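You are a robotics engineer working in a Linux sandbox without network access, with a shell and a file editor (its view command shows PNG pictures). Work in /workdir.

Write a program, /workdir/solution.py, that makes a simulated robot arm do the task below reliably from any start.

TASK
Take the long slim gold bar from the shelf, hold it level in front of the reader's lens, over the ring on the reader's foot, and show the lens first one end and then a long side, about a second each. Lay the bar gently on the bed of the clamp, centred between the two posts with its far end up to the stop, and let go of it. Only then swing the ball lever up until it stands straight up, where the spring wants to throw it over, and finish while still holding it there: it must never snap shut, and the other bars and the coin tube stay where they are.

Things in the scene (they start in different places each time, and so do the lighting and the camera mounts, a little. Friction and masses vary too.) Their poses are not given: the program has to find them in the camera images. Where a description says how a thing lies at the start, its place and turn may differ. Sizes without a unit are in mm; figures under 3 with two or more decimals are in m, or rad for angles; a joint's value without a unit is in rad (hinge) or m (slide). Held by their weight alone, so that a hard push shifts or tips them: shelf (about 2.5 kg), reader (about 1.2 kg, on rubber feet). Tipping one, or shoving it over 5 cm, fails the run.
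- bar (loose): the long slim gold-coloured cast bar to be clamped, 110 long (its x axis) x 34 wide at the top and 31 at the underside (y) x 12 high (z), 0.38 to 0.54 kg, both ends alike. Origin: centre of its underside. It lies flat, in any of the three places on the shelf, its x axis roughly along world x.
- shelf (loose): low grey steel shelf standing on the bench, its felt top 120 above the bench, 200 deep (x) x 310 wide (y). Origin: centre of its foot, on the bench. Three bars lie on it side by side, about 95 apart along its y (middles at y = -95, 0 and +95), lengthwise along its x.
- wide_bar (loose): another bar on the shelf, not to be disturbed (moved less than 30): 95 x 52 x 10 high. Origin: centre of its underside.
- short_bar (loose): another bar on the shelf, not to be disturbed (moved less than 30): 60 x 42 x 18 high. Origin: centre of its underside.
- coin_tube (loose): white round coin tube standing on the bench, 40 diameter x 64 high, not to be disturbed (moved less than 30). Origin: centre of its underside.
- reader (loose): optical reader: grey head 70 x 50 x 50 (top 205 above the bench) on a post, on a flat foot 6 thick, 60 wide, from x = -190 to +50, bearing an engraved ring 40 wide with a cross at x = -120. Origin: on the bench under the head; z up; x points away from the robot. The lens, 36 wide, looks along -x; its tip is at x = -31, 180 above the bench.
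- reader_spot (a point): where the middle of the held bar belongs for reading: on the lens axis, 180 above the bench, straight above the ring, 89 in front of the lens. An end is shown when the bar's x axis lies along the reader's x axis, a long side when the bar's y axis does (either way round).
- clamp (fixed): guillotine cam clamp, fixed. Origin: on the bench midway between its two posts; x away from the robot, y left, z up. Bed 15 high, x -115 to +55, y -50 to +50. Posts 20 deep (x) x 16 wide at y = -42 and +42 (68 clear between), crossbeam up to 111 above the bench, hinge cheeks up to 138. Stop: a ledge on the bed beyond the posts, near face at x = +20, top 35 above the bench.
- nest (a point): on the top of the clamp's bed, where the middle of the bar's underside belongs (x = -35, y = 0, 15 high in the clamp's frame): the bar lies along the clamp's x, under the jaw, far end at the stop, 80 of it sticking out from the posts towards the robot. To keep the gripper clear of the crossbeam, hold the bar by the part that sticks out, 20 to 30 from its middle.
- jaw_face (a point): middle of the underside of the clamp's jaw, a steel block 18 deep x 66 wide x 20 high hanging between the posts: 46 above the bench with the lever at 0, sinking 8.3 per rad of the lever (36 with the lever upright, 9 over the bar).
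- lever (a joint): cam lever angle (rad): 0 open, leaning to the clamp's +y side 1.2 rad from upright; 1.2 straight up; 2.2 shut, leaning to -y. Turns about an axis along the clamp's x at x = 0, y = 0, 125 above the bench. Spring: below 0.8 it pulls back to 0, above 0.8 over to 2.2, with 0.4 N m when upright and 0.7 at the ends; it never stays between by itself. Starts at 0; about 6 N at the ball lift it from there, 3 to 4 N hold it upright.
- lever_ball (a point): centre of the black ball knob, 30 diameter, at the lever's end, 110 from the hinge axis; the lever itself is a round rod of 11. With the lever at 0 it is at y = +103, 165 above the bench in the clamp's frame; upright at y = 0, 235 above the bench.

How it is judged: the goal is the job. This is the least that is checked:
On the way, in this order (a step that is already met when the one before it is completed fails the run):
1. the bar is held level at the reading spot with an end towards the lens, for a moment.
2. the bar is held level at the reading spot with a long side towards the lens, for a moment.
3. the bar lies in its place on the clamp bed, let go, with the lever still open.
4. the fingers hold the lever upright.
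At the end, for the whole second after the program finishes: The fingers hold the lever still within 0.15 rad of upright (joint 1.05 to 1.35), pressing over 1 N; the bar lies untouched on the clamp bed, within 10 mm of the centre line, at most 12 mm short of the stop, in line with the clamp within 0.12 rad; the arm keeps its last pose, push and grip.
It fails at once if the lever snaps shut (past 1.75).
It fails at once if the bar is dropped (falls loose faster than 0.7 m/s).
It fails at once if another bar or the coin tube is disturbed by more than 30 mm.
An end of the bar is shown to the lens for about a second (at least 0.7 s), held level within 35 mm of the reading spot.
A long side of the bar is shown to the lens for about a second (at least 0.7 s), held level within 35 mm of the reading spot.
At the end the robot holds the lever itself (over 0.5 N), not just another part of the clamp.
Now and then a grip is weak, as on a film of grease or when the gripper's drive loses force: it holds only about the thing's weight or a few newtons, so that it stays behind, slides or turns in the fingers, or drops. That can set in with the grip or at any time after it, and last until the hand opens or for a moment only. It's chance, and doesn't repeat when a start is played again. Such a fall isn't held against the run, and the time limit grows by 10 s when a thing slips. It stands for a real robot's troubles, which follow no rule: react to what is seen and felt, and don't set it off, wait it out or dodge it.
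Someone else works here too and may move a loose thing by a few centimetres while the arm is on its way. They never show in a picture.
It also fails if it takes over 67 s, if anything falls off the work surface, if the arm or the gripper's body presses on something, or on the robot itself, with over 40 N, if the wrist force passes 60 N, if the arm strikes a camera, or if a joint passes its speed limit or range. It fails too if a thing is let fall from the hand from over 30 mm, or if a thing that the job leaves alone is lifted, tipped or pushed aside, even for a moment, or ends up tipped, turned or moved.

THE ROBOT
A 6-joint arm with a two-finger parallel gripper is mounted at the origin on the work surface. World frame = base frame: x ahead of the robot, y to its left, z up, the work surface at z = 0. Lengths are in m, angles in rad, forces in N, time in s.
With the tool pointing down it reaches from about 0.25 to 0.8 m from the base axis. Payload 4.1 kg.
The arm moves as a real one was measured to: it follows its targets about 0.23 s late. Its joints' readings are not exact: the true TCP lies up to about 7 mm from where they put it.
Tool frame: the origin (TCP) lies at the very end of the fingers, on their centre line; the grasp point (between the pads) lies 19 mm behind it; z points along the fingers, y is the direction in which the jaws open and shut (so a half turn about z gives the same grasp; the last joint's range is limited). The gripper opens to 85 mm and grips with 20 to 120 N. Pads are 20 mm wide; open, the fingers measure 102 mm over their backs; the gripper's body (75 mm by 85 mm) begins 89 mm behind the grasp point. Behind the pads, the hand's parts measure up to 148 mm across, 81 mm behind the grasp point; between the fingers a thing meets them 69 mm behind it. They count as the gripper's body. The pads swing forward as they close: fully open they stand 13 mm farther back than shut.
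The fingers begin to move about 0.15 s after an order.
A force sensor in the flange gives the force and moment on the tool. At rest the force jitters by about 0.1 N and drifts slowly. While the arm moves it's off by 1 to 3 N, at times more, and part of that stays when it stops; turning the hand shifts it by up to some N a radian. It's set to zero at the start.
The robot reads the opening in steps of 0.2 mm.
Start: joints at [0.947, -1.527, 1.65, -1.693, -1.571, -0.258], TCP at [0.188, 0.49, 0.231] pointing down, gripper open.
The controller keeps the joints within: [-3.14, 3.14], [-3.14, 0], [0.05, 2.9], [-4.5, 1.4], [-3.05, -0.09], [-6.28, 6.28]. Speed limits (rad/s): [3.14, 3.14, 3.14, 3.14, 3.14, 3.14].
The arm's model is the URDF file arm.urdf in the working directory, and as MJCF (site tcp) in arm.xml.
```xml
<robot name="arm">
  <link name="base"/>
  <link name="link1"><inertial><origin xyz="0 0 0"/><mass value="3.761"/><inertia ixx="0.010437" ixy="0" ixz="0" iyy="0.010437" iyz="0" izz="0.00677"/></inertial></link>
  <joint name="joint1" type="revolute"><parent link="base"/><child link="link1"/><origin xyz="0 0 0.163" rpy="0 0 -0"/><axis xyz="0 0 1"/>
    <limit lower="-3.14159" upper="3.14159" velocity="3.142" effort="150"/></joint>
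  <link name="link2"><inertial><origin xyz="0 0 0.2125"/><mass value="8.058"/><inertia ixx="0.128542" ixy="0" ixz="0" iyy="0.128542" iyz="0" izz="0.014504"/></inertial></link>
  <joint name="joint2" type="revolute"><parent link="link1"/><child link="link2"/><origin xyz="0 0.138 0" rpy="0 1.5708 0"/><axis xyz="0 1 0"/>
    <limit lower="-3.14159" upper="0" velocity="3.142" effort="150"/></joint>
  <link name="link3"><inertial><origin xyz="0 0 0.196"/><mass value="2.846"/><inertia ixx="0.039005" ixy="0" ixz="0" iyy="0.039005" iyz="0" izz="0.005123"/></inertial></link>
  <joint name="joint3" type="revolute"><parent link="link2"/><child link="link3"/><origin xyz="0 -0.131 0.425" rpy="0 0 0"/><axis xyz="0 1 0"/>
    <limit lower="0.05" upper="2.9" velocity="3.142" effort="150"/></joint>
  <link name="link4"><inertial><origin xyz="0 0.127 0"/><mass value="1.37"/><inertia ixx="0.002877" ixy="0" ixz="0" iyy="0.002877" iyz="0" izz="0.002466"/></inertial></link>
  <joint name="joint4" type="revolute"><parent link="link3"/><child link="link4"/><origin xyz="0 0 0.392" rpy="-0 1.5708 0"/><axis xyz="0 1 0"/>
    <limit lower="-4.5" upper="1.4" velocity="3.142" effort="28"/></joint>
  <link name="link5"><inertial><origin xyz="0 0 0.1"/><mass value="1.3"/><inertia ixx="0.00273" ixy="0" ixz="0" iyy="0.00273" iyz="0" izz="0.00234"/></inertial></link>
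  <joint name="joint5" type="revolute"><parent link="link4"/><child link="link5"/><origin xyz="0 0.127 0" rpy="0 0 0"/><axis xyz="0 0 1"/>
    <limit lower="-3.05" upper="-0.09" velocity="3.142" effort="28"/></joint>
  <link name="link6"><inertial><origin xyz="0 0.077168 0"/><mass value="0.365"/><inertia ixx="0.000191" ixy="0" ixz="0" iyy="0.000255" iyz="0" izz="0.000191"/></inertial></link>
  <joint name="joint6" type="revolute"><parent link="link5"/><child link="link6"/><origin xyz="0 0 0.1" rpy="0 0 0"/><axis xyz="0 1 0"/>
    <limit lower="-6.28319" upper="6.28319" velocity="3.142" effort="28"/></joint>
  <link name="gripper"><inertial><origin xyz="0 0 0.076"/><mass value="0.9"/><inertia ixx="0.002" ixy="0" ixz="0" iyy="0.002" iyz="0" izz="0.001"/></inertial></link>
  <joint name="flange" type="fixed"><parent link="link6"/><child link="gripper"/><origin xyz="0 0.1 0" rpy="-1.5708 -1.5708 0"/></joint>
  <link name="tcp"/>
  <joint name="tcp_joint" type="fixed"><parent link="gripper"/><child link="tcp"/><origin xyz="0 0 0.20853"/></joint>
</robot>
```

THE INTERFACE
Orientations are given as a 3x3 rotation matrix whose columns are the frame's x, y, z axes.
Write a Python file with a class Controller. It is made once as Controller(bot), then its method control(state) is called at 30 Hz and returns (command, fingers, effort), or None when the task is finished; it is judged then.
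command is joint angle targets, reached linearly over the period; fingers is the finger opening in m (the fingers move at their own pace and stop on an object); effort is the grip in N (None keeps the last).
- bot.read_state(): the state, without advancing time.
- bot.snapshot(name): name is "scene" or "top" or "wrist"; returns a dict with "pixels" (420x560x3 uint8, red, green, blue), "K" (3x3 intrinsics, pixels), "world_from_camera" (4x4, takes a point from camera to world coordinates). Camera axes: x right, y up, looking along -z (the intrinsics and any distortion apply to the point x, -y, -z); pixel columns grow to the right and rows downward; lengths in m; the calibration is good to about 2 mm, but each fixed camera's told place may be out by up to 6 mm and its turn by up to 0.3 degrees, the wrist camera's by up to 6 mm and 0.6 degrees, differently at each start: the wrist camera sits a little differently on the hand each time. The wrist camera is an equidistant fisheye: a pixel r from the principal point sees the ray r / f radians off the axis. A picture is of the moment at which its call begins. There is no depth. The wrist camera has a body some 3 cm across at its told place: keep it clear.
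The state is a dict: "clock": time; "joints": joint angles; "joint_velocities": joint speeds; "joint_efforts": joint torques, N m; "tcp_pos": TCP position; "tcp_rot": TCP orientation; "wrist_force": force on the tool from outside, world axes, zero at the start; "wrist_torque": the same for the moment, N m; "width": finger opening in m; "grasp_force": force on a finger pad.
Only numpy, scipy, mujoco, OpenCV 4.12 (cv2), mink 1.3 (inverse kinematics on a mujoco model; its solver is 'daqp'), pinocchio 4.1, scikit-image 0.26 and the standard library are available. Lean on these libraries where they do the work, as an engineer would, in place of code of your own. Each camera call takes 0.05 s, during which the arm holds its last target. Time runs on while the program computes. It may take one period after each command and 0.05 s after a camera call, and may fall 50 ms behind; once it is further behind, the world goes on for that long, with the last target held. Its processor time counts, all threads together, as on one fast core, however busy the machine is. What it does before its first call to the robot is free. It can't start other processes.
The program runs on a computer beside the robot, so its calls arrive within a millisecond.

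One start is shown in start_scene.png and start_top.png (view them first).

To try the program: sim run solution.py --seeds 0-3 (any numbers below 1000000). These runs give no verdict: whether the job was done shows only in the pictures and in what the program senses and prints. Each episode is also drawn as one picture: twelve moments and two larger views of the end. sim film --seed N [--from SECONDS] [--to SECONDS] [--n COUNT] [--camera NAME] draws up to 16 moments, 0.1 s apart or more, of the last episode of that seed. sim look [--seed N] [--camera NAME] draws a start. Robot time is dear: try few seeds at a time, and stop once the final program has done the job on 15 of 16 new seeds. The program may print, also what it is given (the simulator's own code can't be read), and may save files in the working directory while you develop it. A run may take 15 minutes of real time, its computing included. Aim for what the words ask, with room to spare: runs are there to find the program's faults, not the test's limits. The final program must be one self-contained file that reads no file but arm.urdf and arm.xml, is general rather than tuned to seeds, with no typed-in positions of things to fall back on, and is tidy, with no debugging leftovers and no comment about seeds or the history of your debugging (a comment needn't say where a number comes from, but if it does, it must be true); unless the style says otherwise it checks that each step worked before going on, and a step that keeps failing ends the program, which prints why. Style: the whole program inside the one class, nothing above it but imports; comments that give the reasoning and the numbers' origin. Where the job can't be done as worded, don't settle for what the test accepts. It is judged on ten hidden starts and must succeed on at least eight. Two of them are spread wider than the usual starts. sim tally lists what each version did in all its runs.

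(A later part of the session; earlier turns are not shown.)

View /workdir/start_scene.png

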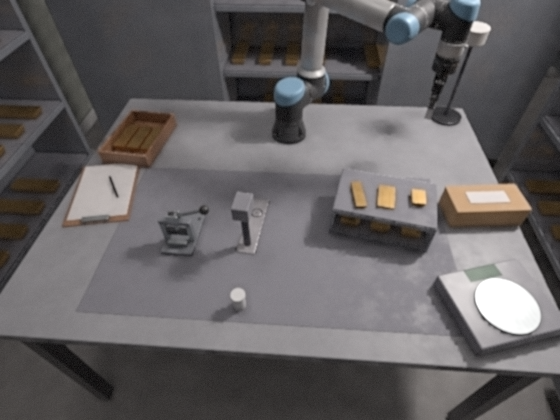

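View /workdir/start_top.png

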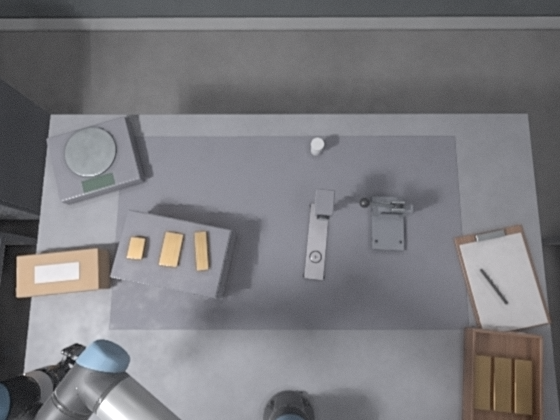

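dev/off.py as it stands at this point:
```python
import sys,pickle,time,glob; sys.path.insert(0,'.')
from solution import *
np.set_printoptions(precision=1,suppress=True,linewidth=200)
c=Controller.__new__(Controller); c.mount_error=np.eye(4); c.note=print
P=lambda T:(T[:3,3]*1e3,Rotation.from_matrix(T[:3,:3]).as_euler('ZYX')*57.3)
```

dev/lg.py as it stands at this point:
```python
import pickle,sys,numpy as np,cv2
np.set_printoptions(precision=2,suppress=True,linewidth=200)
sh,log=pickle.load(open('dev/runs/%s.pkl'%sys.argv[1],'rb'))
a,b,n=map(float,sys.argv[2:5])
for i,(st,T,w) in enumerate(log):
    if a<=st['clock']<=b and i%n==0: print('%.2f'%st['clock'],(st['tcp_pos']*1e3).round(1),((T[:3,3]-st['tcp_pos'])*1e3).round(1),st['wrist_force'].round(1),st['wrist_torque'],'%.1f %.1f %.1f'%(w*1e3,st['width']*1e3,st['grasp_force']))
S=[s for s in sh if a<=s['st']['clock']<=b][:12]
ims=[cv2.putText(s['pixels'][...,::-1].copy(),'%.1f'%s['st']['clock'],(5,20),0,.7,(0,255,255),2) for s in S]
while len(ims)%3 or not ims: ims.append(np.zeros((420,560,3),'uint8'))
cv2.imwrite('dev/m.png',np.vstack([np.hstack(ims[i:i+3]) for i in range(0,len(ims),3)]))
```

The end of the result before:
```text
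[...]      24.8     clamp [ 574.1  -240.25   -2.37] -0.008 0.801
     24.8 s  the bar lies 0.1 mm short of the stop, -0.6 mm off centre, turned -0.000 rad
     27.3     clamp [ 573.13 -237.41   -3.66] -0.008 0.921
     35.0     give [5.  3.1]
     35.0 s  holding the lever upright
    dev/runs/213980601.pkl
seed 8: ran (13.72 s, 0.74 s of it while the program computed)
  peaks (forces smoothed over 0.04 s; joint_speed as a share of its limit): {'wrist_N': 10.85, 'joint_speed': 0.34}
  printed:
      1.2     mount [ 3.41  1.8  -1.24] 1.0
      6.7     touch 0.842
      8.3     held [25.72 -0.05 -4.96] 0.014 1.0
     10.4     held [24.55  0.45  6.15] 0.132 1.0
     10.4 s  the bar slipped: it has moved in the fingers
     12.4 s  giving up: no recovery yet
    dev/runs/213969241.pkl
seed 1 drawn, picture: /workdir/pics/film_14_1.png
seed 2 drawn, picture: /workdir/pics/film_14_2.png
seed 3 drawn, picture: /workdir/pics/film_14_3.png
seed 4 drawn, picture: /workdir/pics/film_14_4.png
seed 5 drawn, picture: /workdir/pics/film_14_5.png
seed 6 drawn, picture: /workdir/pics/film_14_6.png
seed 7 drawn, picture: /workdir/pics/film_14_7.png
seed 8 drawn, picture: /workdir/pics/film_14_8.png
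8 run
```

```bash
cd /workdir; cat > dev/t6.py <<'E'
from off import *
sh,log=pickle.load(open('dev/p1.pkl','rb'));o=[]
for i in range(80):
    v=c.develop(dict(sh[0],pixels=cv2.imread(f'dev/looks/top_{i}.png')[...,::-1].copy()),'top',None)
    C,R=[c.fit([v],m,c.search(v,m,(.58,-.1,0),(.27,.5),np.arange(-.4,.41,.05))[0],c.flat(.01,1e-6,.05),reaches=(3,2))[0] for m in (c.clamp_model,c.reader_model)]
    pts=np.array([(x,y,0) for x in np.linspace(-.031,.05,9) for y in (-.025,.025)]);p=c.apply(np.linalg.inv(C)@R,pts)-[0,.1025,0]
    k=np.linalg.norm(p,axis=1).argmin();o.append((np.linalg.norm(p[k])*1e3,i,p[k,:2]*1e3))
for x in sorted(o)[:12]:print(x)
E
python dev/t6.py; python dev/lg.py 213969241 7 10.6 6; cp dev/m.png dev/m2.png; python dev/lg.py 213975175 7 20 600
```

View /workdir/dev/m2.png

```text
(np.float64(44.92418987718883), 46, array([22. , 39.2]))
(np.float64(44.93540476208804), 54, array([20.5, 40. ]))
(np.float64(46.88934295518415), 44, array([-2.3, 46.8]))
(np.float64(49.135713272332794), 48, array([ 47.9, -11. ]))
(np.float64(49.29728557404607), 38, array([-10.6,  48.1]))
(np.float64(51.01830396473434), 2, array([ 3. , 50.9]))
(np.float64(53.34076751909183), 67, array([25.6, 46.8]))
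(np.float64(53.4582292152355), 76, array([27.9, 45.6]))
(np.float64(53.62182135145151), 39, array([48.3, 23.4]))
(np.float64(54.20192809656305), 3, array([21.9, 49.6]))
(np.float64(58.63223198361139), 61, array([-5.2, 58.4]))
(np.float64(64.11680664732843), 1, array([15.5, 62.2]))
7.19 [378.4 328.8 119.9] [-0.  -0.   0.6] [-2.3  5.2 -0.6] [ 0.   -0.   -0.06] 56.0 56.0 0.0
7.39 [378.4 328.8 120.4] [-0.  -0.   0.1] [-2.2  4.8 -0.4] [-0.   -0.   -0.06] 0.0 54.6 0.0
7.59 [378.7 329.1 121.1] [-0.3 -0.2 -0.6] [-3.5  4.7  7.1] [-0.11  0.47 -0.07] 0.0 27.9 60.3
7.84 [378.7 329.1 121.2] [-0.3 -0.2  6.5] [-3.5  5.5  7. ] [ 0.05  0.35 -0.07] 0.0 27.9 60.4
8.04 [378.  328.7 126.1] [ 0.4  0.2 12.4] [-2.2  5.  -5.5] [-0.03  0.13 -0.05] 0.0 27.9 59.7
8.24 [378.2 328.7 135.2] [0.2 0.1 3.4] [-2.1  5.  -4.7] [-0.03  0.11 -0.06] 0.0 27.9 59.7
8.49 [378.1 328.7 137.8] [0.3 0.1 7.8] [-2.   5.5 -5.2] [-0.03  0.11 -0.06] 0.0 27.9 59.7
8.69 [377.9 328.6 145.6] [ 0.5  0.2 51.4] [-1.6  4.9 -6.6] [-0.03  0.14 -0.06] 0.0 27.9 59.7
8.89 [378.9 329.1 184.2] [-0.5 -0.3 57.5] [-0.4  5.6 -3. ] [ 0.   -0.07 -0.09] 0.0 27.9 59.4
9.09 [379.2 329.2 226.3] [-0.  -2.3 18.7] [-2.3  4.9 -2. ] [-0.02  0.1  -0.07] 0.0 26.7 66.0
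9.29 [379.8 325.9 240.9] [ 15.  -35.3   4.2] [-2.6  6.6 -4.2] [ 0.19  0.22 -0.06] 0.0 26.7 66.0
9.49 [392.7 296.7 244. ] [ 38.6 -91.2   1.3] [-4.7  9.1 -5. ] [ 0.34  0.3  -0.05] 0.0 26.7 66.0
9.69 [425.1 226.8 244.8] [  48.  -118.8    0.7] [-3.1  5.7 -4.4] [ 0.13  0.2  -0.06] 0.0 26.7 66.0
9.89 [464.6 138.1 245.1] [ 35.5 -92.9   0.6] [-1.1  2.3 -4.7] [-0.19  0.05 -0.07] 0.0 26.7 66.0
10.09 [492.5  68.8 245.2] [ 13.3 -37.    0.5] [-1.3  3.9 -4.8] [-0.4  -0.01 -0.09] 0.0 26.7 66.0
10.29 [502.8  40.  245.2] [ 3.  -8.2  0.5] [-2.   5.2 -3.3] [-0.21  0.1  -0.07] 0.0 26.7 66.0
```

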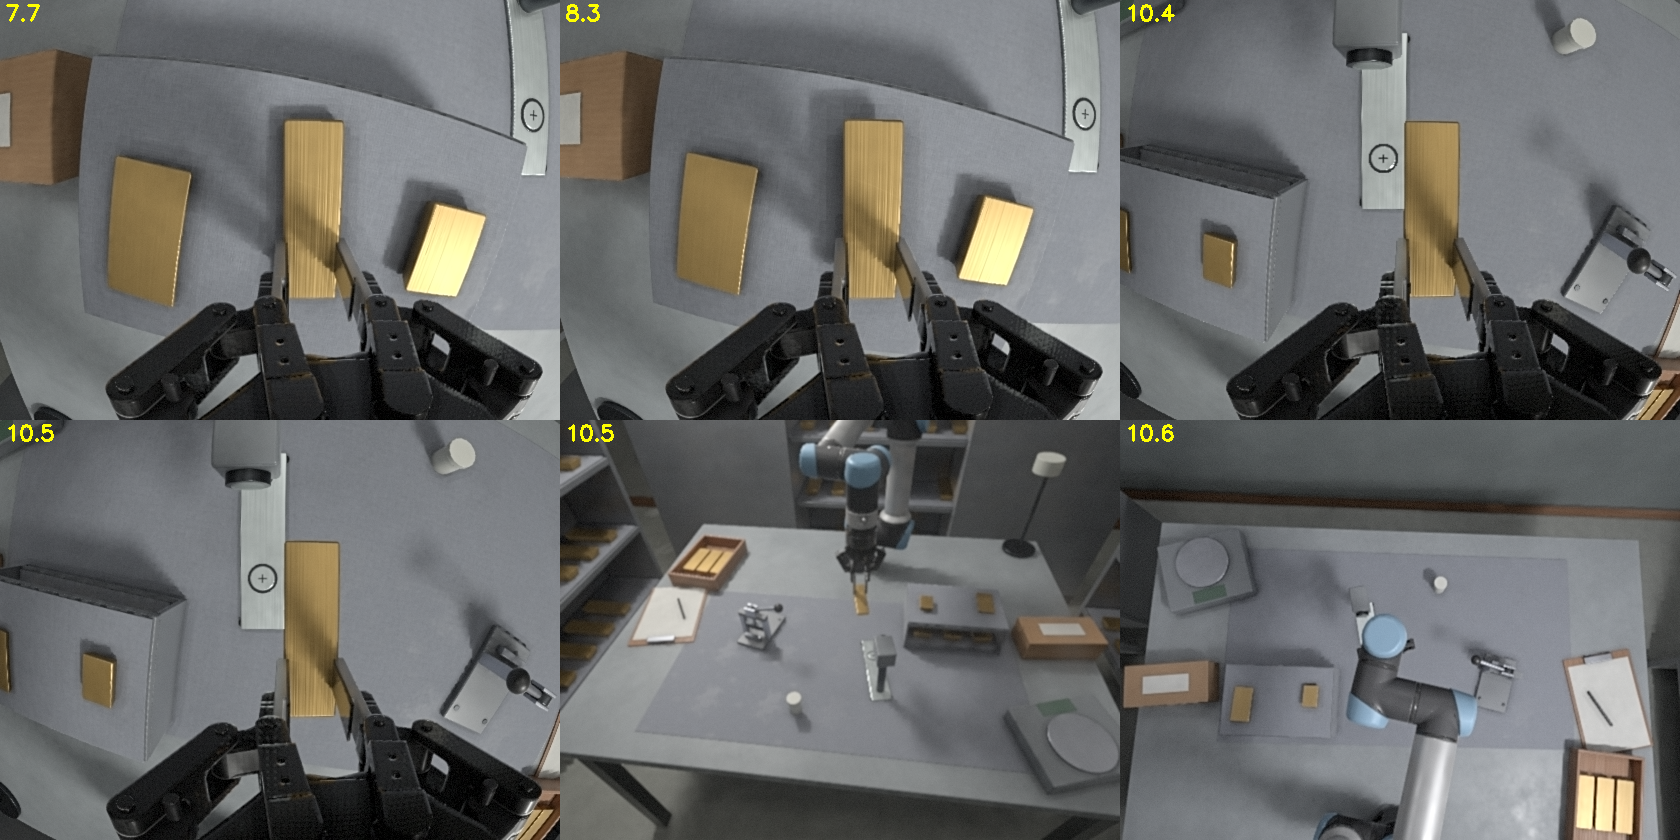

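```bash
cd /workdir; python dev/lg.py 213969241 8.5 9.3 1;  python dev/lg.py 213975175 7.5 21 15 | cut -c 1-5,50-; cat > dev/t7.py <<'E'
from off import *
ims=[]
for r,ts in (('213975175',(7.5,20)),('213935159',(7.5,20))):
    sh,log=pickle.load(open(f'dev/runs/{r}.pkl','rb'))
    ims.append(np.hstack([cv2.resize(s['pixels'][105:315,270:370,::-1],None,fx=2.8,fy=2.8,interpolation=cv2.INTER_CUBIC) for s in sh if ts[0]<s['st']['clock']<ts[1]][:7]))
cv2.imwrite('dev/m.png',np.vstack(ims))
E
python dev/t7.py
```

View /workdir/dev/m.png

```text
8.53 [378.1 328.7 137.9] [ 0.3  0.1 13.1] [-2.2  5.4 -5.4] [-0.02  0.11 -0.06] 0.0 27.9 59.7
8.56 [378.  328.7 138.3] [ 0.3  0.2 19.9] [-2.6  5.2 -5.5] [-0.02  0.12 -0.06] 0.0 27.9 59.7
8.59 [378.  328.6 139. ] [ 0.4  0.2 27.6] [-2.3  5.  -6. ] [-0.03  0.12 -0.06] 0.0 27.9 59.7
8.62 [377.9 328.6 140.4] [ 0.4  0.2 35.9] [-2.3  5.5 -5.3] [-0.03  0.13 -0.07] 0.0 27.9 59.7
8.66 [377.9 328.6 142.5] [ 0.5  0.2 44. ] [-2.5  5.5 -6.5] [-0.03  0.14 -0.06] 0.0 27.9 59.7
8.69 [377.9 328.6 145.6] [ 0.5  0.2 51.4] [-1.6  4.9 -6.6] [-0.03  0.14 -0.06] 0.0 27.9 59.7
8.72 [378.  328.6 149.8] [ 0.4  0.2 57.5] [-2.1  6.  -6.9] [-0.03  0.14 -0.07] 0.0 27.9 59.7
8.76 [378.1 328.7 155. ] [ 0.3  0.1 61.9] [-2.7  6.6 -6.5] [-0.03  0.13 -0.07] 0.0 27.9 59.7
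8.79 [378.2 328.8 161.2] [ 0.1  0.1 64.2] [-2.4  5.9 -6.1] [-0.03  0.13 -0.06] 0.0 27.9 59.7
8.82 [378.4 328.9 168.3] [-0.1 -0.  64.2] [-2.3  5.5 -6.8] [-0.03  0.13 -0.07] 0.0 27.9 59.7
8.86 [378.7 329.  176. ] [-0.3 -0.1 61.9] [-1.3  6.  -5.6] [-0.03  0.11 -0.07] 0.0 27.9 59.7
8.89 [378.9 329.1 184.2] [-0.5 -0.3 57.5] [-0.4  5.6 -3. ] [ 0.   -0.07 -0.09] 0.0 27.9 59.4
8.93 [379.2 329.2 192.6] [-0.9 -0.4 51.3] [-0.3  5.6 -3.7] [-0.   -0.12 -0.07] 0.0 27.9 53.9
8.96 [379.1 329.2 200.5] [-0.7 -0.4 44.4] [-0.7  4.2 -5.3] [ 0.01  0.25 -0.07] 0.0 26.7 66.0
8.99 [379.3 329.3 208.2] [-0.9 -0.4 36.8] [-0.8  5.1 -3.9] [ 0.01  0.09 -0.06] 0.0 26.7 66.0
9.03 [379.3 329.3 215.1] [-0.9 -0.5 29.9] [-1.2  4.8 -3.8] [-0.    0.04 -0.06] 0.0 26.7 66.0
9.06 [379.3 329.3 221.2] [-0.7 -1.1 23.8] [-1.4  5.2 -2.8] [-0.02  0.12 -0.06] 0.0 26.7 66.1
9.09 [379.2 329.2 226.3] [-0.  -2.3 18.7] [-2.3  4.9 -2. ] [-0.02  0.1  -0.07] 0.0 26.7 66.0
9.12 [379.1 329.1 230.4] [ 1.2 -4.7 14.6] [-1.4  3.6 -3.3] [-0.01  0.11 -0.06] 0.0 26.7 66.1
9.16 [379.  329.  233.7] [ 2.9 -8.3 11.4] [-2.4  4.6 -3.7] [ 0.    0.12 -0.06] 0.0 26.7 66.1
9.19 [378.9 328.8 236.2] [  5.2 -13.3   8.8] [-2.7  5.8 -4.9] [ 0.05  0.15 -0.06] 0.0 26.7 66.1
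9.22 [379.  328.3 238.2] [  8.  -19.5   6.9] [-2.9  5.8 -4.5] [ 0.1   0.17 -0.06] 0.0 26.7 66.1
9.26 [379.2 327.4 239.7] [ 11.3 -27.    5.3] [-3.1  7.2 -4.7] [ 0.14  0.19 -0.06] 0.0 26.7 66.0
9.29 [379.8 325.9 240.9] [ 15.  -35.3   4.2] [-2.6  6.6 -4.2] [ 0.19  0.22 -0.06] 0.0 26.7 66.0
7.96 2.4 -0.5] [-0.17 -0.22 -0.13] 0.0 56.0 0.0
8.51 2.8  6.7] [-0.31  0.01 -0.18] 0.0 27.9 60.9
9.01  -5.2] [-0.11 -0.12 -0.15] 0.0 27.9 59.9
9.56 2.7 -6. ] [-0.08 -0.1  -0.14] 0.0 27.9 59.9
10.06.2 -1.7 -4.5] [ 0.15 -0.13 -0.16] 0.0 27.9 59.9
10.56[ 2.3 -1.4 -4. ] [ 0.01 -0.08 -0.11] 0.0 27.9 59.9
11.06.2 -2.2 -4.6] [-0.37 -0.   -0.11] 0.0 27.9 59.9
11.61.6 -1.2 -3.9] [-0.25  0.04 -0.1 ] 0.0 27.9 59.9
12.11.3 -0.6 -3.6] [-0.04  0.03 -0.06] 0.0 27.9 59.9
12.61-0.8 -4.9] [-0.07  0.09 -0.06] 0.0 27.9 59.9
13.11-1.2 -4.7] [-0.07  0.09 -0.07] 0.0 27.9 59.9
13.66-1.2 -4.6] [-0.07  0.09 -0.07] 0.0 27.9 59.9
14.16-0.2 -4.6] [-0.12  0.09 -0.04] 0.0 27.9 59.9
14.66-0.2 -4.4] [-0.28  0.09  0.01] 0.0 27.9 59.9
15.16-0.7 -5. ] [-0.31  0.07  0.01] 0.0 27.9 59.9
15.66-0.6 -5.4] [-0.31  0.07 -0.  ] 0.0 27.9 59.9
16.21-1.1 -6.2] [-0.33  0.05  0.01] 0.0 27.9 59.9
16.71.3  0.2 -4.4] [-0.17  0.04  0.02] 0.0 27.9 59.9
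17.21[ 2.8 -1.2 -6.6] [-0.17  0.03 -0.02] 0.0 27.9 59.9
17.71[ 2.7 -1.3 -4.9] [-0.16  0.07 -0.08] 0.0 27.9 59.9
18.21.3 -1.2 -4.9] [-0.07  0.08 -0.05] 0.0 27.9 59.9
18.76[ 3.8 -2.2 -4.2] [-0.13  0.   -0.08] 0.0 27.9 59.9
19.26[ 3.8 -1.6 -3.4] [-0.04  0.03 -0.07] 0.0 27.9 59.9
19.81.5 -0.7 -4.6] [-0.05 -0.02 -0.08] 0.0 27.9 59.9
20.31.1 -0.4 -5.2] [-0.08  0.07 -0.06] 0.0 27.9 59.9
20.81.4 -1.  -5.2] [-0.08 -0.04 -0.05] 0.0 27.9 59.9
```

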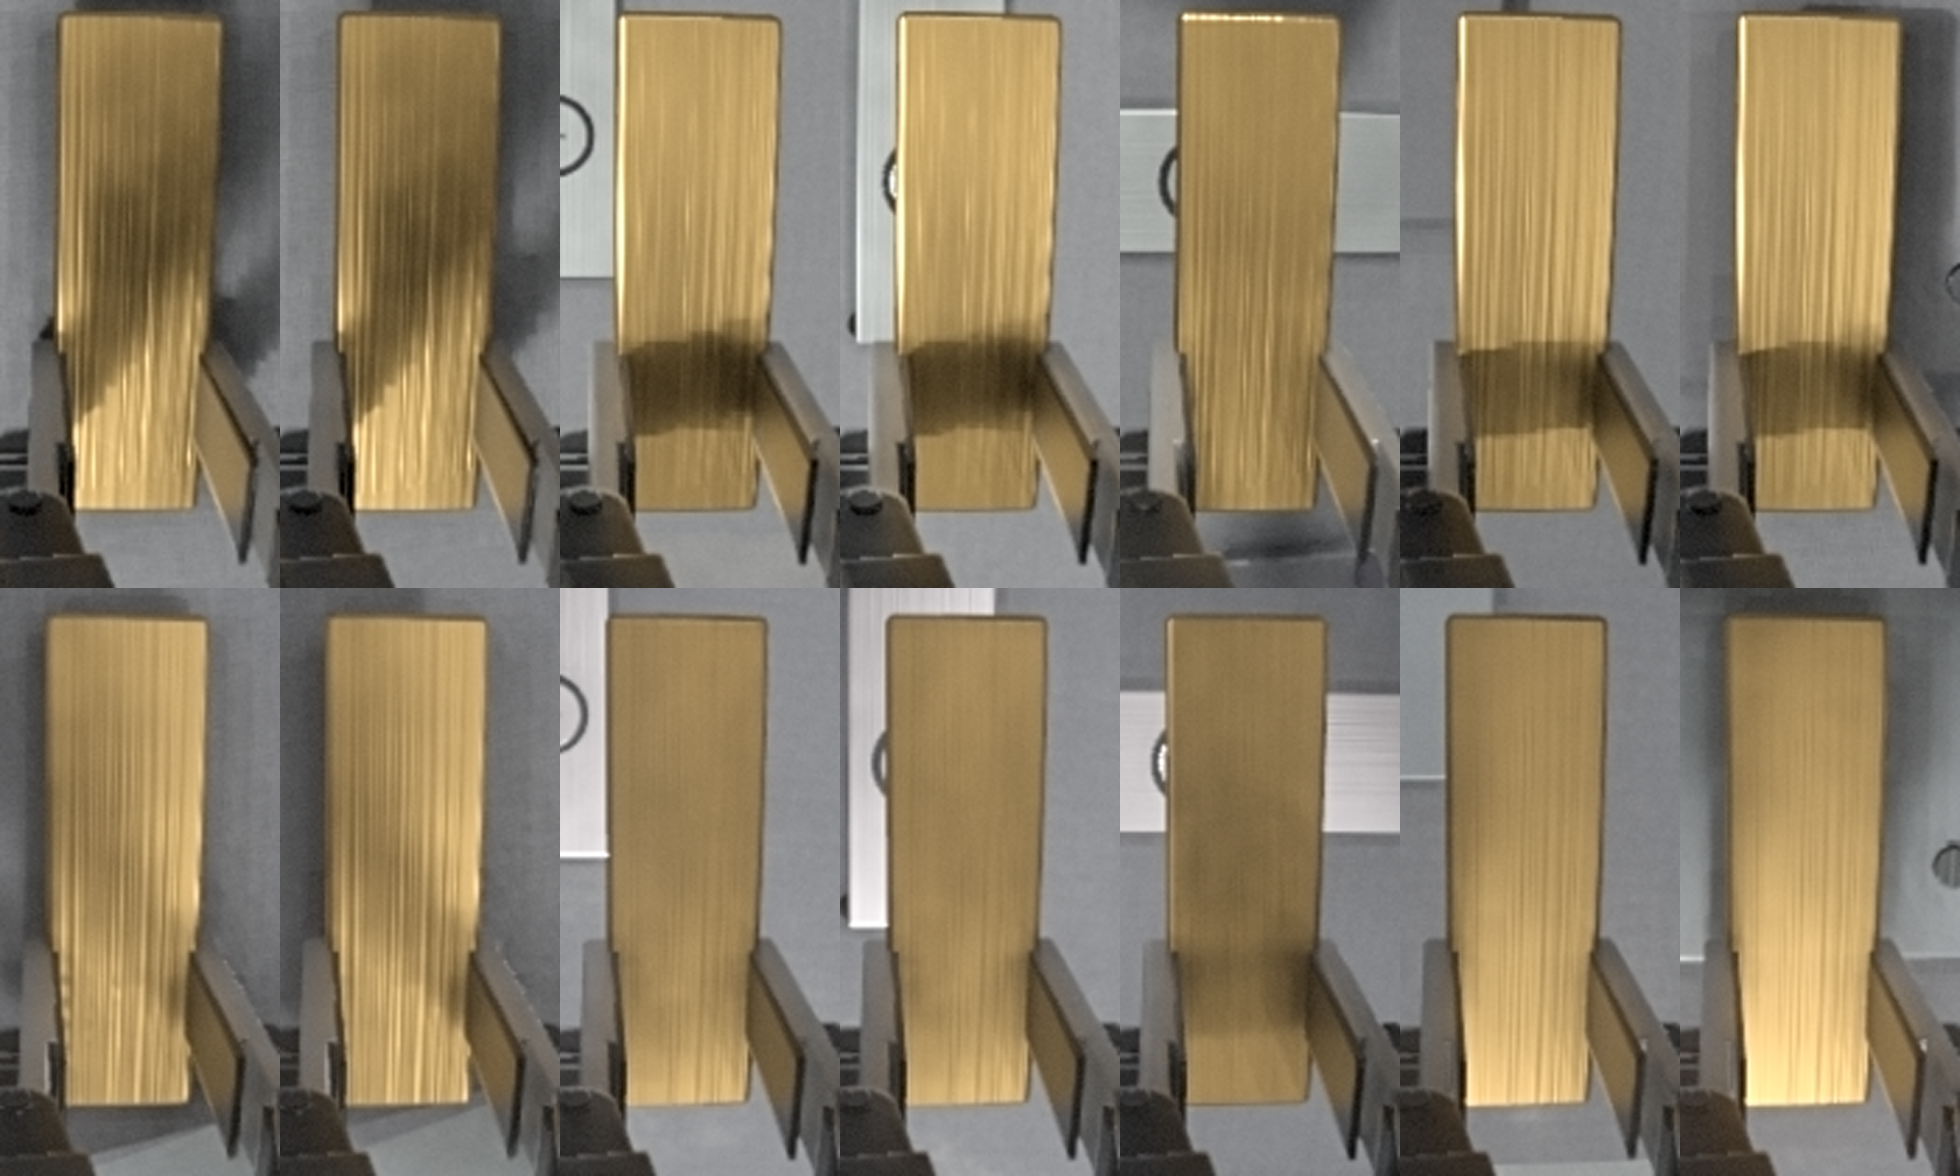

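```bash
cd /workdir; cat > dev/t8.py <<'E'
from off import *
np.set_printoptions(precision=3)
runs=['213936791','213943149','213935159','213975175','213976102','213980601','213860479']
D=[pickle.load(open(f'dev/runs/{r}.pkl','rb'))[0] for r in runs]
def ch(k,rgb):
    r,g,b=cv2.split(rgb.astype(np.float32));y=(r+g)/2;m=np.median(g)
    x={0:(y-b)/m,1:(y-b)/(y+30),2:(y-b)/(y+100),3:np.minimum((y-b)/m,.35),4:np.minimum((y-b)/(y+30),.25),5:np.minimum((y-b)/(y+30),.35),6:np.minimum((r-b)/(r+30),.35)}[k]
    return cv2.GaussianBlur(x,(0,0),.7)
for k in range(7):
    S=[];M=[]
    for sh in D:
        c.note=lambda *a:None;c.mount_error=np.eye(4);c.mount_error=c.calibrate([c.develop(s,'wrist',s['st']) for s in sh[1:3]]);o=[]
        for s in sh:
            if s['st']['grasp_force']>50:
                v=c.develop(s,'wrist',s['st']);v['gold']=ch(k,s['pixels'])
                h,sc=c.sight_held(v,c.pose((.026,0,-.005),roll=np.pi));o.append([h[0,3]*1e3,h[2,3]*1e3,h[2,0],sc])
        S.append(np.std(o,0));M.append(np.mean(o,0))
    print(k,np.mean(S,0),np.mean(M,0),np.std(M,0))
sh,log=pickle.load(open('dev/p1.pkl','rb'));ims=[]
m=lambda eye:(c.rectangle(-100,100,155,120,step=10),[])
for i in range(40):
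    v=c.develop(dict(sh[0],pixels=cv2.imread(f'dev/looks/top_{i}.png')[...,::-1].copy()),'top',None)
    c.bar,sc=c.find_bar(v,(.55,.15),(.3,.5),.12)
    T,_=c.search(v,m,(*c.bar[:2,3],0),(.15,.15),np.arange(-.9,.91,.025));T,sc=c.fit([v],m,T,c.flat(.01,1e-6,.05),reaches=(3,2))
    im=v['rgb'][...,::-1].copy()
    for p in c.matches[0][2]: im[int(p[1]+.5),int(p[0]+.5)]=(0,0,255)
    ims.append(im[150:330,70:300])
cv2.imwrite('dev/m.png',np.vstack([np.hstack(ims[i:i+8]) for i in range(0,40,8)]))
E
OMP_NUM_THREADS=1 python dev/t8.py
```

View /workdir/dev/m.png

```text
0 [0.125 1.165 0.019 0.01 ] [25.775 -3.96  -0.007  0.986] [0.14  1.544 0.017 0.017]
1 [0.207 2.717 0.016 0.025] [26.271 -8.94  -0.013  0.961] [0.149 2.003 0.023 0.034]
2 [0.174 2.341 0.016 0.018] [26.174 -8.419 -0.01   0.97 ] [0.116 1.774 0.024 0.028]
3 [0.122 1.255 0.017 0.014] [25.948 -7.056 -0.022  0.973] [0.074 2.244 0.03  0.029]
4 [0.218 2.543 0.021 0.025] [ 26.281 -10.781  -0.008   0.951] [0.125 1.876 0.024 0.033]
5 [0.216 2.622 0.016 0.023] [26.236 -9.632 -0.014  0.96 ] [0.114 1.743 0.024 0.035]
6 [0.222 2.354 0.017 0.025] [ 26.254 -10.226  -0.013   0.957] [0.111 1.947 0.025 0.033]
```

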